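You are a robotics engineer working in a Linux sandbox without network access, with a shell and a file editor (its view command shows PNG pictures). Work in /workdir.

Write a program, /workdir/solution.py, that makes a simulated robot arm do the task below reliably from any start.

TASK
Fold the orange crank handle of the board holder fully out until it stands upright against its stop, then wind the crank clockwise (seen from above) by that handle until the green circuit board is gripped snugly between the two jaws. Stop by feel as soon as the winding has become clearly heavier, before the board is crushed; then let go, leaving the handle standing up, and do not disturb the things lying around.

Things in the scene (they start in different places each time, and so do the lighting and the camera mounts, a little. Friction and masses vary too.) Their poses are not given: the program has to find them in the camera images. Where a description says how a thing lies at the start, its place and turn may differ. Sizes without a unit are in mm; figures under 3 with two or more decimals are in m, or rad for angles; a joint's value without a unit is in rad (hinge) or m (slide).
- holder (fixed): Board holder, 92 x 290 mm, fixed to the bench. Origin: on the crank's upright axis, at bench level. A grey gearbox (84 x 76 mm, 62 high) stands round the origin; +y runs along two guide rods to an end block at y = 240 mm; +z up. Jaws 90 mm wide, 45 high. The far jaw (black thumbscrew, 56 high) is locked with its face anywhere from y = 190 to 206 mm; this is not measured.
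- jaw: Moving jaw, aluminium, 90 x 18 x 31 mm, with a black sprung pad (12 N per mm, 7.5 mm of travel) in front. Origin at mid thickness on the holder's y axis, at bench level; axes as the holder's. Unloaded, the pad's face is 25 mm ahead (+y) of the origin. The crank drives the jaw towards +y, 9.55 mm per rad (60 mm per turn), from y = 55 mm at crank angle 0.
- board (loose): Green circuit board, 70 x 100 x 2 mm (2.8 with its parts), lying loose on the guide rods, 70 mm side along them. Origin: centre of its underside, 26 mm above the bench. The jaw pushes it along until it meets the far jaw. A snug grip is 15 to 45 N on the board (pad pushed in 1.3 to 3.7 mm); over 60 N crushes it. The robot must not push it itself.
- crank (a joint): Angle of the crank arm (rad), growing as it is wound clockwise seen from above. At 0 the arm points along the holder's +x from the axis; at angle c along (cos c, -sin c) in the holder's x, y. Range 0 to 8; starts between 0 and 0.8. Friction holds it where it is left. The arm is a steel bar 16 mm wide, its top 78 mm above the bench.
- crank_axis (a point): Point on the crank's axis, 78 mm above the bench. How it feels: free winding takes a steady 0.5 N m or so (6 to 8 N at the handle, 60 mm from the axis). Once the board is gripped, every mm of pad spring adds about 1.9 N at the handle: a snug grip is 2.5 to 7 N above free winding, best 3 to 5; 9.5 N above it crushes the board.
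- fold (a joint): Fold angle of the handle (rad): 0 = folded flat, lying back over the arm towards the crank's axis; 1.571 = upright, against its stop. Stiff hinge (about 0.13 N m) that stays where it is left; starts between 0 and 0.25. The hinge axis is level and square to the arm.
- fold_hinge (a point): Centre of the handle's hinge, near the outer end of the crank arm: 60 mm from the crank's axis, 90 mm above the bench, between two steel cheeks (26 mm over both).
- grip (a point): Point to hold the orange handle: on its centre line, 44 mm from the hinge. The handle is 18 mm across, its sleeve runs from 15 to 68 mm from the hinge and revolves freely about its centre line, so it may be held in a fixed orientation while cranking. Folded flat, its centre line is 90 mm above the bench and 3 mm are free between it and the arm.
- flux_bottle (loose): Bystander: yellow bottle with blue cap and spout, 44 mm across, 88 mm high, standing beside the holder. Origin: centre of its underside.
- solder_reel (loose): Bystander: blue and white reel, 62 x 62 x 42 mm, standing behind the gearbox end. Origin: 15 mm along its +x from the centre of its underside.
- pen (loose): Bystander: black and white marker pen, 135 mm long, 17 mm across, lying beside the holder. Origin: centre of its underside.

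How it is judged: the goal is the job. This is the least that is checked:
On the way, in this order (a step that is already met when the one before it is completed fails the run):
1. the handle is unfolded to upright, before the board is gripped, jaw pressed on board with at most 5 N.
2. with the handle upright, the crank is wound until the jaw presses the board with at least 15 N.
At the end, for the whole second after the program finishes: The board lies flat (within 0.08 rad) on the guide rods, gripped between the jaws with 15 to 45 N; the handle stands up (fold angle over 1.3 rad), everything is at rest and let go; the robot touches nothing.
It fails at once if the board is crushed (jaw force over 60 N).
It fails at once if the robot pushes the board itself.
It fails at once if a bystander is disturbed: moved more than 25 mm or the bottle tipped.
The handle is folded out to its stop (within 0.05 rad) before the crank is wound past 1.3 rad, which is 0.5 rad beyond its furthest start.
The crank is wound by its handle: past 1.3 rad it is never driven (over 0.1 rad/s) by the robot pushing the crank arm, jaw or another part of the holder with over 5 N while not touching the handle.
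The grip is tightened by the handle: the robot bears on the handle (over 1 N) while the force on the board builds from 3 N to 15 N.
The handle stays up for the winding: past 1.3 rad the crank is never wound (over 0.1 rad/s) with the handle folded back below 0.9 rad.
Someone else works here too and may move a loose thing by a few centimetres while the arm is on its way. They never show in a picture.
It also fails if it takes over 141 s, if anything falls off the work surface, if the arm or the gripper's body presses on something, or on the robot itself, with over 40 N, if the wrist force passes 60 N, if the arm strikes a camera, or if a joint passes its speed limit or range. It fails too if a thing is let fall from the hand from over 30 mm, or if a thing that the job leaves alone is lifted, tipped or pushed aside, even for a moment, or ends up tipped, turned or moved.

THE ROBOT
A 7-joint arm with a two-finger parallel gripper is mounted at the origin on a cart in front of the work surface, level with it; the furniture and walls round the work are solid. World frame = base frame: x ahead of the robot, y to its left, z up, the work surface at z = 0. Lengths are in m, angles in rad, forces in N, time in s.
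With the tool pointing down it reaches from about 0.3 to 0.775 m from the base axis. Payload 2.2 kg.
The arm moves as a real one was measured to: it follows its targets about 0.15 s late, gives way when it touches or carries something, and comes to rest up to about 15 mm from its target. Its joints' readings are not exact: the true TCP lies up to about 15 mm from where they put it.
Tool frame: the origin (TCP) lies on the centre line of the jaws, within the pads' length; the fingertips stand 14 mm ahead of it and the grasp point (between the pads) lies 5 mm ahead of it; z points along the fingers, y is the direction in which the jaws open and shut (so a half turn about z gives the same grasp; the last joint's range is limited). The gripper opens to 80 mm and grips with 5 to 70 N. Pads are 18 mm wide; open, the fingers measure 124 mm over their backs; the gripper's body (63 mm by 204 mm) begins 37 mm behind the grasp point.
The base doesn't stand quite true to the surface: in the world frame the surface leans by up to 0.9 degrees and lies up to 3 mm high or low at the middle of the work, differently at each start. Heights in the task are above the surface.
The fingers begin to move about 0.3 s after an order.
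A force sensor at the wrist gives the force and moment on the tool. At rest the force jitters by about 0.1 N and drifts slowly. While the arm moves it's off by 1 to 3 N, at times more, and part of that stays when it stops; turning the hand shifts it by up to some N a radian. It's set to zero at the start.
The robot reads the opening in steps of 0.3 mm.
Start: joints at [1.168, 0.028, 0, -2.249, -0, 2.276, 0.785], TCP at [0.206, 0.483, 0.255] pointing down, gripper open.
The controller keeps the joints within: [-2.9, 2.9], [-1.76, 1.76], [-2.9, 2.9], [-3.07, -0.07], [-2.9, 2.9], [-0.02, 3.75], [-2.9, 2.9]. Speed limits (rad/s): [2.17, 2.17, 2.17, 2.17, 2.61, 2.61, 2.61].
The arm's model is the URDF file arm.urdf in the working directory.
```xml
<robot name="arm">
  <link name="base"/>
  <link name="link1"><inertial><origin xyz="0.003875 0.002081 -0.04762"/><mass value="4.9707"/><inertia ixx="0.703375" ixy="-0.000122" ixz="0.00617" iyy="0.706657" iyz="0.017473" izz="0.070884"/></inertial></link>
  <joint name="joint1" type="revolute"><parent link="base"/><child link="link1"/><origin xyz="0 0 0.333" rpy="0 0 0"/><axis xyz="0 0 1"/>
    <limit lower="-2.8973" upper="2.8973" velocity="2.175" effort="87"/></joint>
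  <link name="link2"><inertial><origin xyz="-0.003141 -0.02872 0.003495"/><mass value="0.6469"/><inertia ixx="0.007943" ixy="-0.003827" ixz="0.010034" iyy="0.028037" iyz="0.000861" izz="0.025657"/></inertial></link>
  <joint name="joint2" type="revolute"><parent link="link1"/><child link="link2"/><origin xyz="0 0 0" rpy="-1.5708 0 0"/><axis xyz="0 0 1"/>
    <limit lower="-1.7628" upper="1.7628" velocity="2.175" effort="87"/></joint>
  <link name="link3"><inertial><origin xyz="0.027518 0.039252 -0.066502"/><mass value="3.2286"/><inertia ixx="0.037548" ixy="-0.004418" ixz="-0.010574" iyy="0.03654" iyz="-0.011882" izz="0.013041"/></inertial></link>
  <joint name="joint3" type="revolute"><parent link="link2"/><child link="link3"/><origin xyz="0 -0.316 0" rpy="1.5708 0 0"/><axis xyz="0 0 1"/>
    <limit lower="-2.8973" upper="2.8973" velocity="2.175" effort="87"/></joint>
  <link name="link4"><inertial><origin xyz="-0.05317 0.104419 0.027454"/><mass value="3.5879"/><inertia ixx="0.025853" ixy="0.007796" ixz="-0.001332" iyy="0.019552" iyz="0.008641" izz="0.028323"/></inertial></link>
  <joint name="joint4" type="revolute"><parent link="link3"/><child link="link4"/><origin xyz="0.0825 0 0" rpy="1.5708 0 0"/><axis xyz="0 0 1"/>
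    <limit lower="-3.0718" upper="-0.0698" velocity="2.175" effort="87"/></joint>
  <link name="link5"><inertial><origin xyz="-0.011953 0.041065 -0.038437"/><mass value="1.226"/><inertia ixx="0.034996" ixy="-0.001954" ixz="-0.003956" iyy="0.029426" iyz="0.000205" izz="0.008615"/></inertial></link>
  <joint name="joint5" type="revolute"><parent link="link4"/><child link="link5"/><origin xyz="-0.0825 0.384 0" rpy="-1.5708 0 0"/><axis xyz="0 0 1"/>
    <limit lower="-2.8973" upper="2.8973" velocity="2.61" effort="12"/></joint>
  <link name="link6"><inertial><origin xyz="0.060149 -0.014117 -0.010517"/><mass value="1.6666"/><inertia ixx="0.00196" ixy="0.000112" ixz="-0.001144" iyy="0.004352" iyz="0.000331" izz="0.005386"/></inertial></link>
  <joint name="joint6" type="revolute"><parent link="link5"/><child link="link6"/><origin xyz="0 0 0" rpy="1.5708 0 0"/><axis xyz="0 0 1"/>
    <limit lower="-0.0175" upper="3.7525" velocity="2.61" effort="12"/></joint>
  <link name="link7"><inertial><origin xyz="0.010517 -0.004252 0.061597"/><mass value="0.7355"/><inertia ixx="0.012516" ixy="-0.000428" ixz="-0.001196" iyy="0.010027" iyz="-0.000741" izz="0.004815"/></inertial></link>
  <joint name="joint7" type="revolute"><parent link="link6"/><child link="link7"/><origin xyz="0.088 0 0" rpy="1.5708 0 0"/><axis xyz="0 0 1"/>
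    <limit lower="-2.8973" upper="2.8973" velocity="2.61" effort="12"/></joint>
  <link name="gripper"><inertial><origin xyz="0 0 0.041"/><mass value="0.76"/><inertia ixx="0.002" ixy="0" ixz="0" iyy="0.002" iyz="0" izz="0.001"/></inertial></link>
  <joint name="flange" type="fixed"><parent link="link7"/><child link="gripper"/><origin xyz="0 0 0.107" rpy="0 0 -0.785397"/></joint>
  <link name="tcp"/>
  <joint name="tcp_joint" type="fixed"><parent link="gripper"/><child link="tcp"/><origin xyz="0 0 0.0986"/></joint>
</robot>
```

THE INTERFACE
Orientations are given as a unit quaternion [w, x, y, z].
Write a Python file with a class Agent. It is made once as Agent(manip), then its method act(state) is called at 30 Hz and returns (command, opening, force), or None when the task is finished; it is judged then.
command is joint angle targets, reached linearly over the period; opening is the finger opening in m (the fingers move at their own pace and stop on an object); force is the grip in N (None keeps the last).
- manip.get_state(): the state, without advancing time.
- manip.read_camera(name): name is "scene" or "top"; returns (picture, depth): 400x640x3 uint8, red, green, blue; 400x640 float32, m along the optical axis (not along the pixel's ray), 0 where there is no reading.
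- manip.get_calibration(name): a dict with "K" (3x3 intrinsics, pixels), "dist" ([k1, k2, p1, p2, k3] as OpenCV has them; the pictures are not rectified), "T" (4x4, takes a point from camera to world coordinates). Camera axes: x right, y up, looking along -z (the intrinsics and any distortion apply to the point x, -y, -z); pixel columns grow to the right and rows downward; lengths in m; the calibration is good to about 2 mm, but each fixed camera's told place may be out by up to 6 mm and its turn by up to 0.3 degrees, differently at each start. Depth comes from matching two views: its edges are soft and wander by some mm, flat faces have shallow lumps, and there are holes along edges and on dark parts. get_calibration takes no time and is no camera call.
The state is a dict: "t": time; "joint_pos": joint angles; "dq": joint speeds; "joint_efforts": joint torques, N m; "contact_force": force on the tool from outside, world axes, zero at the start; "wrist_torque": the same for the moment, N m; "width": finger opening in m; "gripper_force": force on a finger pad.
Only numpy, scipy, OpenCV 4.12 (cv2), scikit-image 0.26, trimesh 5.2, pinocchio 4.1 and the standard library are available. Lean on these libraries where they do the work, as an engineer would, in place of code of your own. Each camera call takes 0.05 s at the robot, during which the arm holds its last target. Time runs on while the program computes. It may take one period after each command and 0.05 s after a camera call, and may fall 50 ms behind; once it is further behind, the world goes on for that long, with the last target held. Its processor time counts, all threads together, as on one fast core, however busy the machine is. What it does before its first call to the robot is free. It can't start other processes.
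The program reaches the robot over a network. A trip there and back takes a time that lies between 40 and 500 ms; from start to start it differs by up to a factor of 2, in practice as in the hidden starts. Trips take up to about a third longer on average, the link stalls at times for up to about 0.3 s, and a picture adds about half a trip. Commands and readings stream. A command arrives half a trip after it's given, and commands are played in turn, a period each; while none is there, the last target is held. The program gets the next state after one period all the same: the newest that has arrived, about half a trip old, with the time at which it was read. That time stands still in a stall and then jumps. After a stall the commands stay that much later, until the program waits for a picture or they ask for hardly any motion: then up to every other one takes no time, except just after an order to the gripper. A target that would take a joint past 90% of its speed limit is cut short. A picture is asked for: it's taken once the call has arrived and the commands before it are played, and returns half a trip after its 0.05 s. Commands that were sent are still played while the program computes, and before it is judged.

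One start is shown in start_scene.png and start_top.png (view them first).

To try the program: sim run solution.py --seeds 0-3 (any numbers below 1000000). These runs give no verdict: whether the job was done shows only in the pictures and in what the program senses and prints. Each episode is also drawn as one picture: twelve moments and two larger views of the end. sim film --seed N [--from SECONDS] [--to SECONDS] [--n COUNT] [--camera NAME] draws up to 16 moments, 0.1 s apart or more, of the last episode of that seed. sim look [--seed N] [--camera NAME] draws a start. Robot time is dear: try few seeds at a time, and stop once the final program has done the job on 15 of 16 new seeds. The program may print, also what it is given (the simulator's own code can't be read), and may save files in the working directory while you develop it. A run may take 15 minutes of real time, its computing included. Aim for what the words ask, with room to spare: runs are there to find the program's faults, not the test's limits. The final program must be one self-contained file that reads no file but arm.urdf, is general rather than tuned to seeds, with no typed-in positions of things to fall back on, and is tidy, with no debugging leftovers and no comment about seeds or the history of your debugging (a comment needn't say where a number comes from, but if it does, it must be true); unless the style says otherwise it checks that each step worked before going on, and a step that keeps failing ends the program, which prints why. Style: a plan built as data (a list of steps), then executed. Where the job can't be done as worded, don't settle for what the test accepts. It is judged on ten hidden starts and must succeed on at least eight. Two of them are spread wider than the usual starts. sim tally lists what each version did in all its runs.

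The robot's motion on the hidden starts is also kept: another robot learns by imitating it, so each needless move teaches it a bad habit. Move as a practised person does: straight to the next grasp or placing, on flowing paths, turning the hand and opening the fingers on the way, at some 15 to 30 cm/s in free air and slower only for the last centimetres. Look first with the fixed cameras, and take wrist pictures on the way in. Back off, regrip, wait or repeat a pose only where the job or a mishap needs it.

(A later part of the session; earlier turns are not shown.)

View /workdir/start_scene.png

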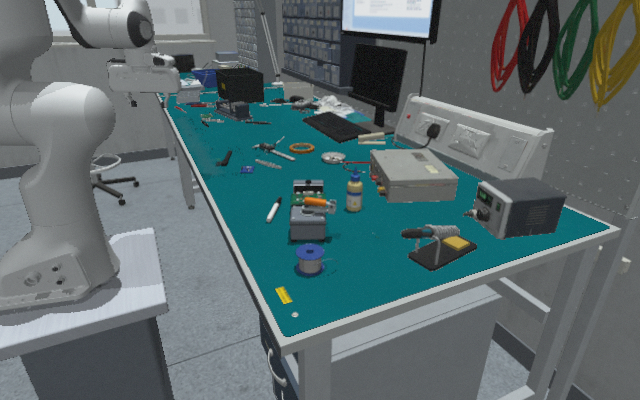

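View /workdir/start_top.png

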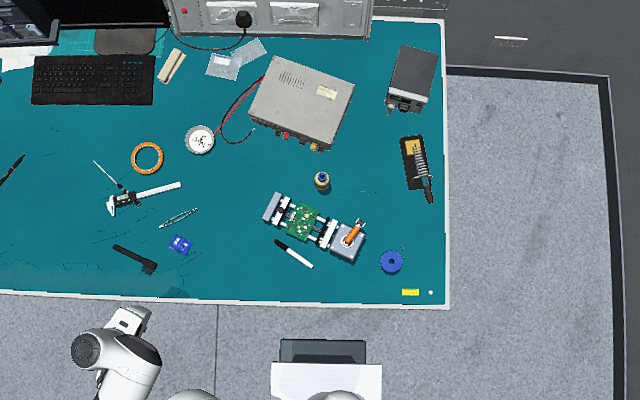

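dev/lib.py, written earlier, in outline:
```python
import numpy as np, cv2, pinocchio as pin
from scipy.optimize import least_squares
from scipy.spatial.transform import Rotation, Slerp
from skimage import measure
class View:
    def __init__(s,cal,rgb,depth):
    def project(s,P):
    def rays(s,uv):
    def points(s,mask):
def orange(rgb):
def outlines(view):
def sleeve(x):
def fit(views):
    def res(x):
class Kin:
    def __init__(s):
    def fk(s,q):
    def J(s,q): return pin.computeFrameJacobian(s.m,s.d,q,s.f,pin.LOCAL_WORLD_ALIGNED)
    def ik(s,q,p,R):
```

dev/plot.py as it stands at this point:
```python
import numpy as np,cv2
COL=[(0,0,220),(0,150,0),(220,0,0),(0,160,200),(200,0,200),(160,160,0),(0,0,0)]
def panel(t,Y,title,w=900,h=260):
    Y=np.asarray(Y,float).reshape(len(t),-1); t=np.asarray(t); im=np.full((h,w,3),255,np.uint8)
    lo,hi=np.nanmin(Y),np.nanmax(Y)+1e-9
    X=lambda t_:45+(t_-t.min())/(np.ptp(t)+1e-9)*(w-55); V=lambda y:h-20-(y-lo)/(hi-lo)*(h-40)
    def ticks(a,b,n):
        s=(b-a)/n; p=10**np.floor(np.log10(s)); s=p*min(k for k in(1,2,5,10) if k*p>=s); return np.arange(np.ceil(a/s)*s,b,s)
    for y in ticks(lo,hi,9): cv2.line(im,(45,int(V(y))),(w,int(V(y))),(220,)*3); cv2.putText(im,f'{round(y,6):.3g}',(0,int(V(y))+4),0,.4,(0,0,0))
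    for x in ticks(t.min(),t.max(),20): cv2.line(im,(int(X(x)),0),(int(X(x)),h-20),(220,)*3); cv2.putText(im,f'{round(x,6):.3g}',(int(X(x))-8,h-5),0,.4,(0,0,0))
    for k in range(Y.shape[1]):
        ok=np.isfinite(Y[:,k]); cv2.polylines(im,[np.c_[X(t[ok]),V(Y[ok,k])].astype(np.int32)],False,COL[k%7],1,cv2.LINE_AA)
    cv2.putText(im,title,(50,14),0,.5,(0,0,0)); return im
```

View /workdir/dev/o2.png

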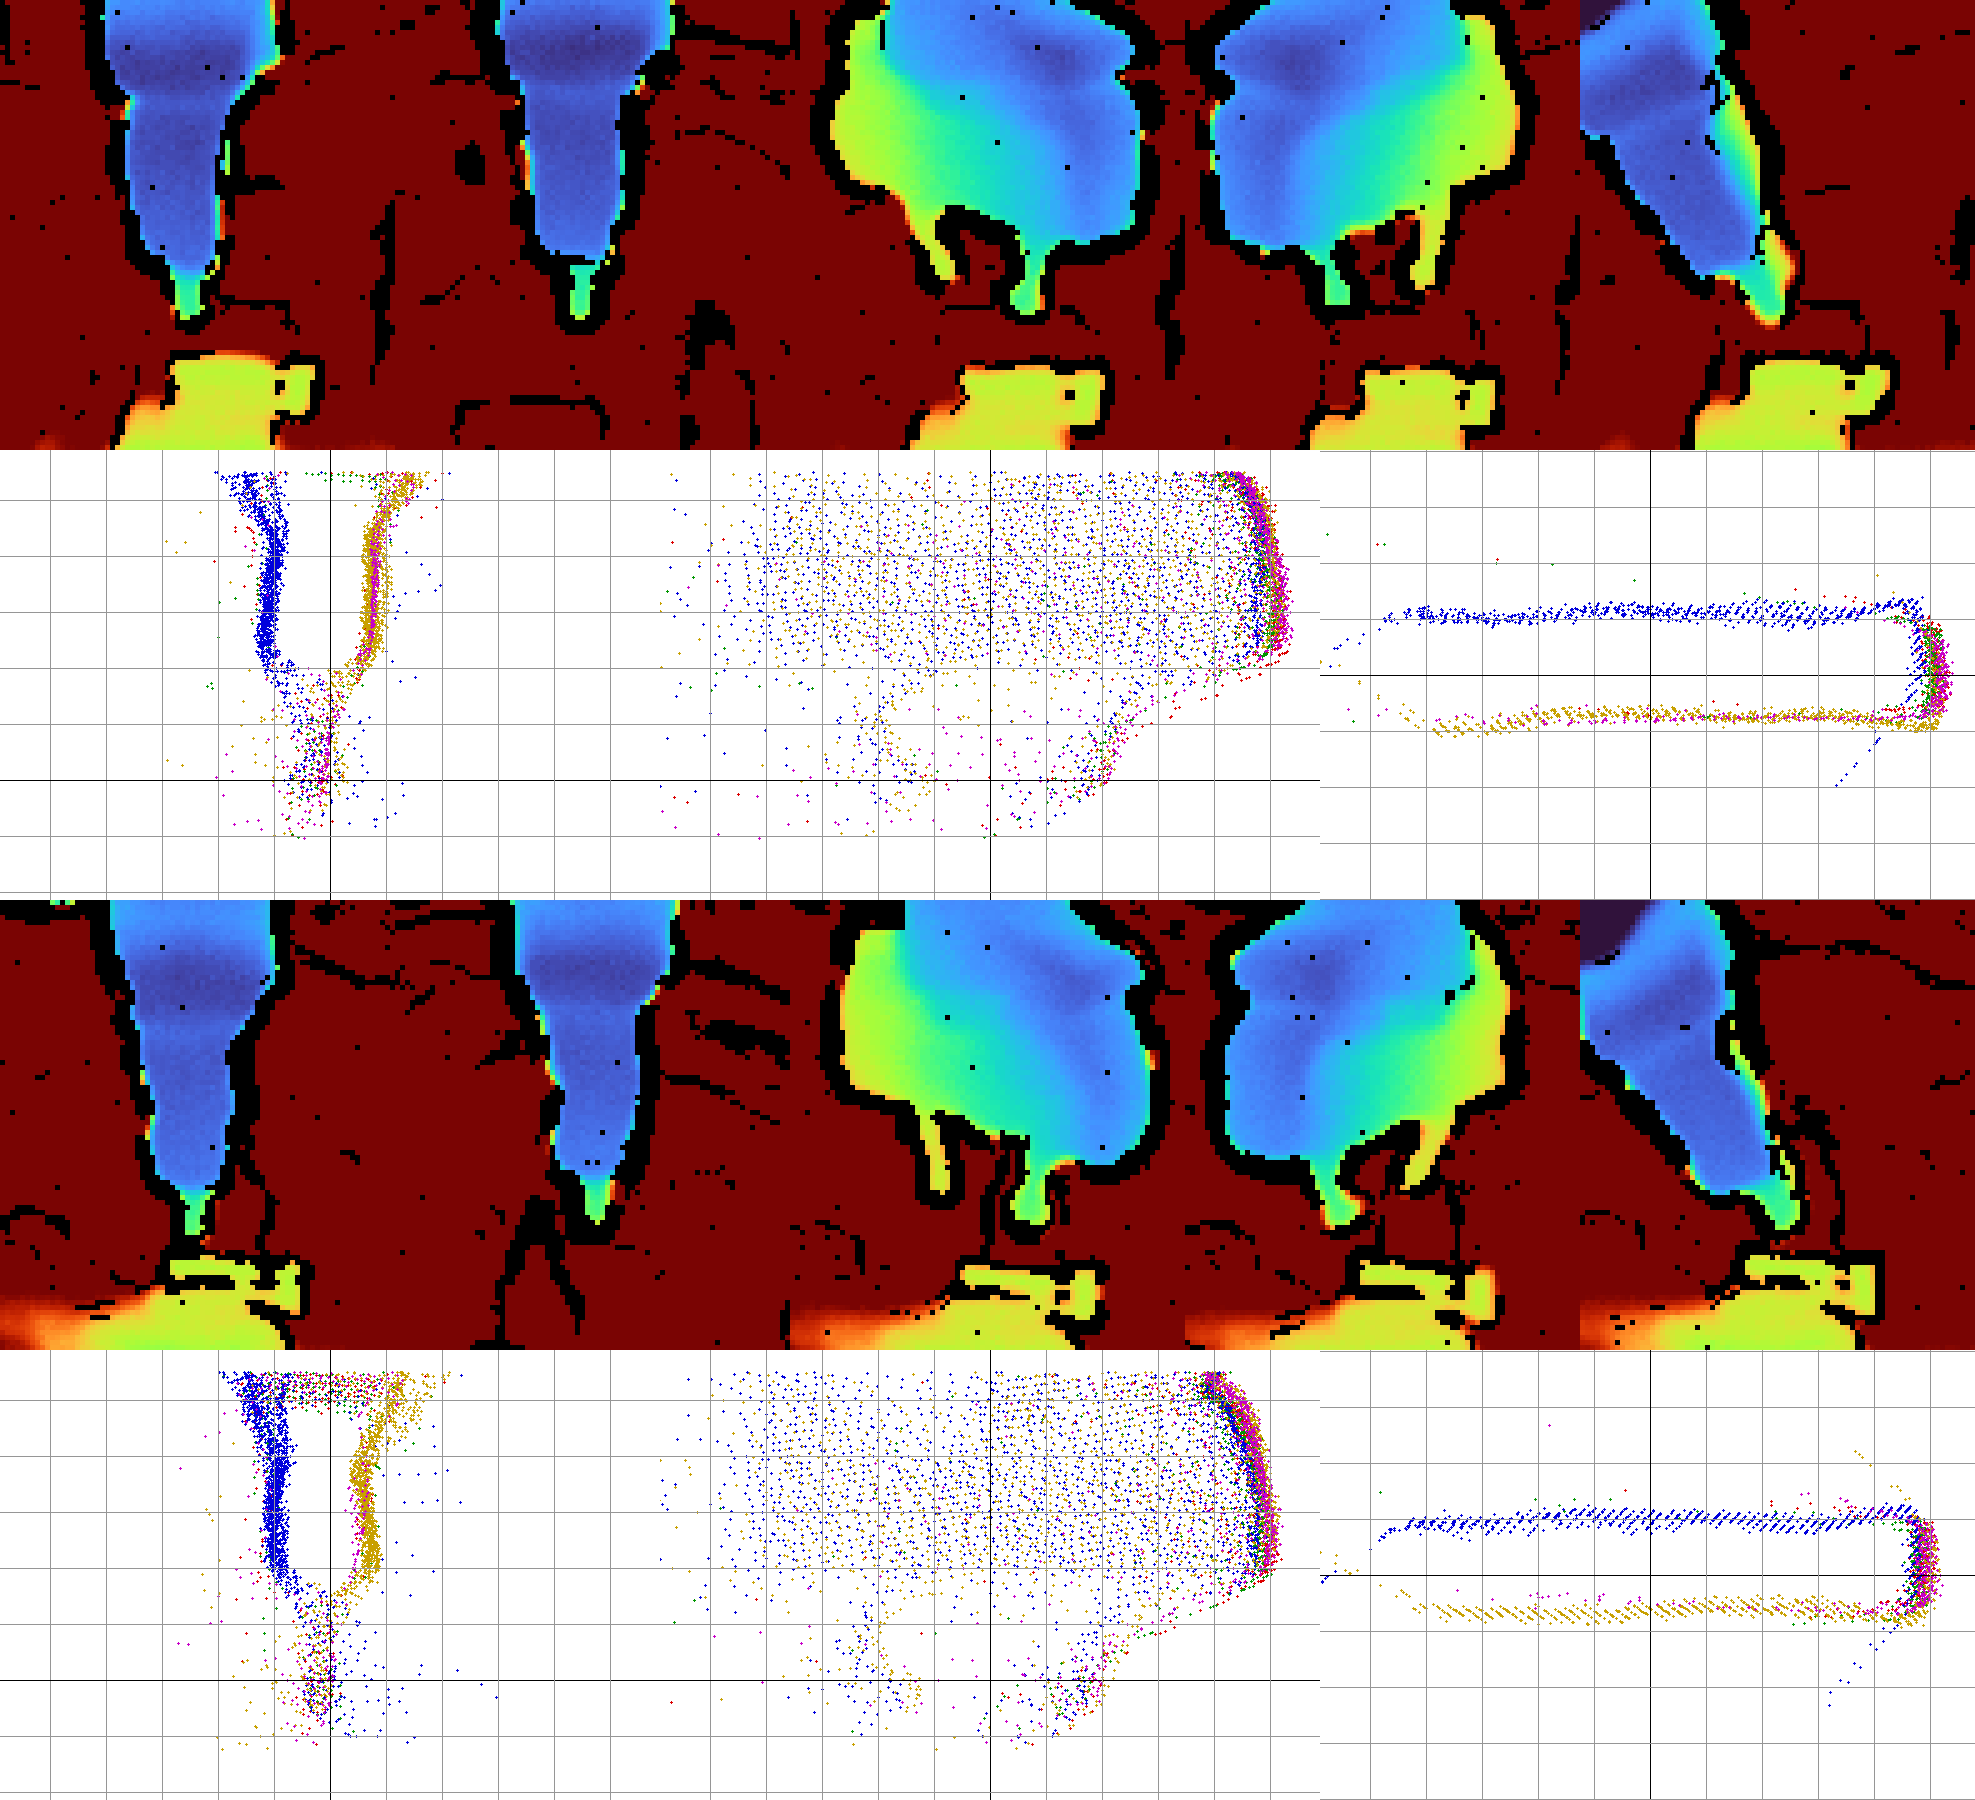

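```bash
cd /workdir; cat > dev/a3.py <<'E'
import sys,glob,pickle; sys.path.insert(0,'dev')
from lib import *; from plot import *
np.set_printoptions(precision=2,suppress=True,linewidth=200)
k=Kin(); cols=[]
for f in sorted(glob.glob('dev/e_*.pkl')):
    L,pics,x=pickle.load(open(f,'rb')); g=lambda n:np.array([l[n] for l in L]); t=g('t'); q=g('joint_pos'); c=g('cmd'); dq=g('dq')
    tau=g('joint_efforts')-np.array([pin.computeGeneralizedGravity(k.m,k.d,a).copy() for a in q])
    sel=np.nonzero((t>10.5)&(t<32))[0]; best=[]
    for d in range(3,16):
        A=[];b=[]
        for i in sel:
            J=k.J(q[i]); e=c[i-d]-q[i]
            A.append(np.c_[J[:3].T@J[:3]@e,J[3:].T@J[3:]@e,np.diag(e),-J[:3].T@J[:3]@dq[i],-J[3:].T@J[3:]@dq[i],-np.diag(dq[i]),np.eye(7)]); b.append(tau[i])
        A=np.vstack(A);b=np.hstack(b); w=np.linalg.lstsq(A,b,rcond=None)[0]; best.append((np.std(A@w-b),d,w))
    print(min(best,key=lambda a:a[0]))
    for j in range(7): print(j,tau[dq[:,j]>.02,j].mean().round(2),tau[dq[:,j]<-.02,j].mean().round(2))
    cols.append(np.vstack([panel(t,np.c_[tau[:,j].clip(-3,3),(dq[:,j]*10).clip(-3,3)],str(j),h=190) for j in range(7)]))
cv2.imwrite('dev/o.png',np.hstack(cols))
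E
python dev/a3.py
cat > dev/hand.py <<'E'
from lib import *
def slab(sections):
    return np.array([(sx*x,y,z) for z,x,ys in sections for y in ys for sx in (-1,1)])*1e-3
def hand_parts(width):
    parts=[slab([(-37,15,(-96,96)),(-41,18.5,(-99,99)),(-75,20,(-98,98)),(-105,23,(-90,90)),(-150,23,(-90,90))])]
    for side in (-1,1):
        for f in (slab([(-40,10.5,(8,26)),(-9,9,(3,14))]),slab([(-9,9,(0,14)),(9,8.7,(0,9))])):
            parts.append((f+[0,width/2,0])*[1,side,1])
    return parts
def locate(view,p,R,width,dbg=None):
    Z=4; S=12; parts=hand_parts(width); shift=np.zeros(3)
    c=np.round(view.project(p-.03*R[:,2])[0]).astype(int); half=70; org=c-half
    crop=lambda a,i:cv2.resize(cv2.getRectSubPix(a.astype(np.float32),(2*half,2*half),tuple(c-.5)),None,fx=Z,fy=Z,interpolation=i)
    px=lambda P:(view.project(P)-org+.5)*Z-.5
    im=cv2.GaussianBlur(crop(view.rgb,cv2.INTER_CUBIC),(0,0),2); gx,gy=(cv2.Sobel(im,cv2.CV_32F,*d)/8*Z for d in((1,0),(0,1)))
    mag=np.sqrt((gx**2+gy**2).sum(2)); w=1/((mag+1e-3)*(mag+25))
    T=np.dstack([((gx*gx-gy*gy).sum(2))*w,(2*gx*gy).sum(2)*w,mag*mag*w])
    d0=((p-view.o)@view.R)[2]
    near=crop(np.where(view.depth==0,0,np.where(view.depth<d0+.11,1,-1)),cv2.INTER_LINEAR)
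    P=view.points(view.depth<d0+.15); ray=(p-view.o)/np.linalg.norm(p-view.o)
    for it in range(2):
        o=p+shift; m=np.zeros(im.shape[:2],np.uint8)
        for q in parts: cv2.fillConvexPoly(m,cv2.convexHull(np.round(px(o+q@R.T)*16).astype(np.int32)),1,shift=4)
        keep=np.zeros_like(m); cv2.fillConvexPoly(keep,cv2.convexHull(px(o+slab([(-75,40,(-115,115)),(25,40,(-115,115))])@R.T).astype(np.int32)),1)
        top=np.zeros_like(m); cv2.fillConvexPoly(top,cv2.convexHull(px(o+slab([(-100,40,(-100,100)),(-200,40,(-100,100))])@R.T).astype(np.int32)),1)
        keep=keep*(1-top)
        b=cv2.GaussianBlur(m.astype(np.float32),(0,0),1.5); bx,by=(cv2.Sobel(b,cv2.CV_32F,*d)/8 for d in((1,0),(0,1))); bm=np.hypot(bx,by)+1e-6
        M=np.dstack([(bx*bx-by*by)/bm,2*bx*by/bm,bm])*keep[...,None]; n=M[...,2].sum()
        r=S*Z; edge=cv2.matchTemplate(T,M[r:-r,r:-r],cv2.TM_CCORR)/(2*n)
        band=(b-cv2.GaussianBlur(b,(0,0),4*Z))*keep; reg=cv2.matchTemplate(near,band[r:-r,r:-r],cv2.TM_CCORR)/abs(band).sum()
        sc=edge+.5*reg; j,i=np.unravel_index(sc.argmax(),sc.shape); duv=(np.array([i,j])-r)/Z
        shift+=view.R[:,:2]@(duv*d0/view.K[0,0])
        Q=(P-p-shift)@R; Q=Q[(abs(Q[:,0])<.04)&(abs(Q[:,1])<.125)&(Q[:,2]>-.085)&(Q[:,2]<-.04)]
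        ss=np.arange(-.025,.025,.0005); cost=[]
        for s in ss:
            q=Q-s*(ray@R); sd=np.maximum(abs(q[:,0])-.019,abs(q[:,1])-.099); cost.append(np.minimum(abs(sd),.005).mean())
        shift+=ray*ss[np.argmin(cost)]
    if dbg is not None:
        a=crop(view.rgb,cv2.INTER_CUBIC).clip(0,255).astype(np.uint8)[...,::-1].copy(); e=np.roll((bm*keep>.2),(j-r,i-r),(0,1)); a[e]=(0,0,255); dbg.append(a[120:480,120:440])
    return shift,edge[j,i],reg[j,i],min(cost)
E
cat > dev/a4.py <<'E'
import sys,glob,pickle,time; sys.path.insert(0,'dev')
from hand import *
np.set_printoptions(precision=2,suppress=True,linewidth=200)
k=Kin(); rows=[]
for f in sorted(glob.glob('dev/e_*.pkl')):
    L,pics,x=pickle.load(open(f,'rb')); d=[]
    for p,st in pics[1:]:
        t=time.time(); s,*r=locate(View(*p[1]),*k.fk(st['joint_pos']),st['width'],d); print(s*1e3,np.array(r)*[1,1,1e3],time.time()-t)
    rows.append(np.hstack(d))
cv2.imwrite('dev/o2.png',cv2.resize(np.vstack(rows),None,fx=1.25,fy=1.25))
E
python dev/a4.py
```

View /workdir/dev/o2.png

View /workdir/dev/o.png

```text
(np.float64(0.10270155977477818), 12, array([286.9 ,   1.16,  33.81,  55.38,  54.04,  31.9 ,  28.96,  30.62,  20.86,   3.  ,   1.73,   3.26,   5.93,   3.85,   5.89, -12.84,   0.83,   1.52,  -0.24,  -0.59,  -0.21,   0.31,   0.  ,   0.07,
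        -0.17]))
0 0.42 -1.12
1 -0.37 -2.65
2 0.6 -1.04
3 1.5 -0.26
4 0.98 -0.45
5 0.89 -0.95
6 0.48 -0.49
(np.float64(0.07918119304491782), 11, array([425.04,  -0.72,  37.15,  62.06,  53.21,  29.85,  21.94,  32.33,  23.3 ,  18.11,   1.22,   3.44,   7.81,   3.7 ,   6.13, -12.3 ,   1.64,   2.52,   0.05,  -0.17,   0.08,   0.35,  -0.08,   0.07,
        -0.19]))
0 0.58 -0.94
1 -0.23 -2.76
2 0.89 -0.94
3 1.7 -0.08
4 0.98 -0.48
5 0.9 -0.93
6 0.48 -0.49
[-5.55 -0.29  1.74] [0.51 0.61 1.96] 0.3420882225036621
[-4.61  0.53  0.56] [0.54 0.54 1.76] 0.24550604820251465
[-3.4   1.84  0.72] [0.42 0.55 1.85] 0.26547694206237793
[-4.73  1.93  0.92] [0.44 0.52 1.86] 0.24082231521606445
[-3.63 -2.25  0.62] [0.54 0.57 2.05] 0.2481534481048584
[-3.69  3.28 -5.33] [0.6  0.56 2.16] 0.2511003017425537
[-2.35  4.   -7.43] [0.66 0.56 1.7 ] 0.24194574356079102
[-2.53  4.31 -5.81] [0.46 0.54 1.92] 0.2644786834716797
[-3.82  4.62 -6.39] [0.55 0.54 1.9 ] 0.24231624603271484
[-2.2   1.78 -5.78] [0.64 0.58 2.23] 0.22447943687438965
```

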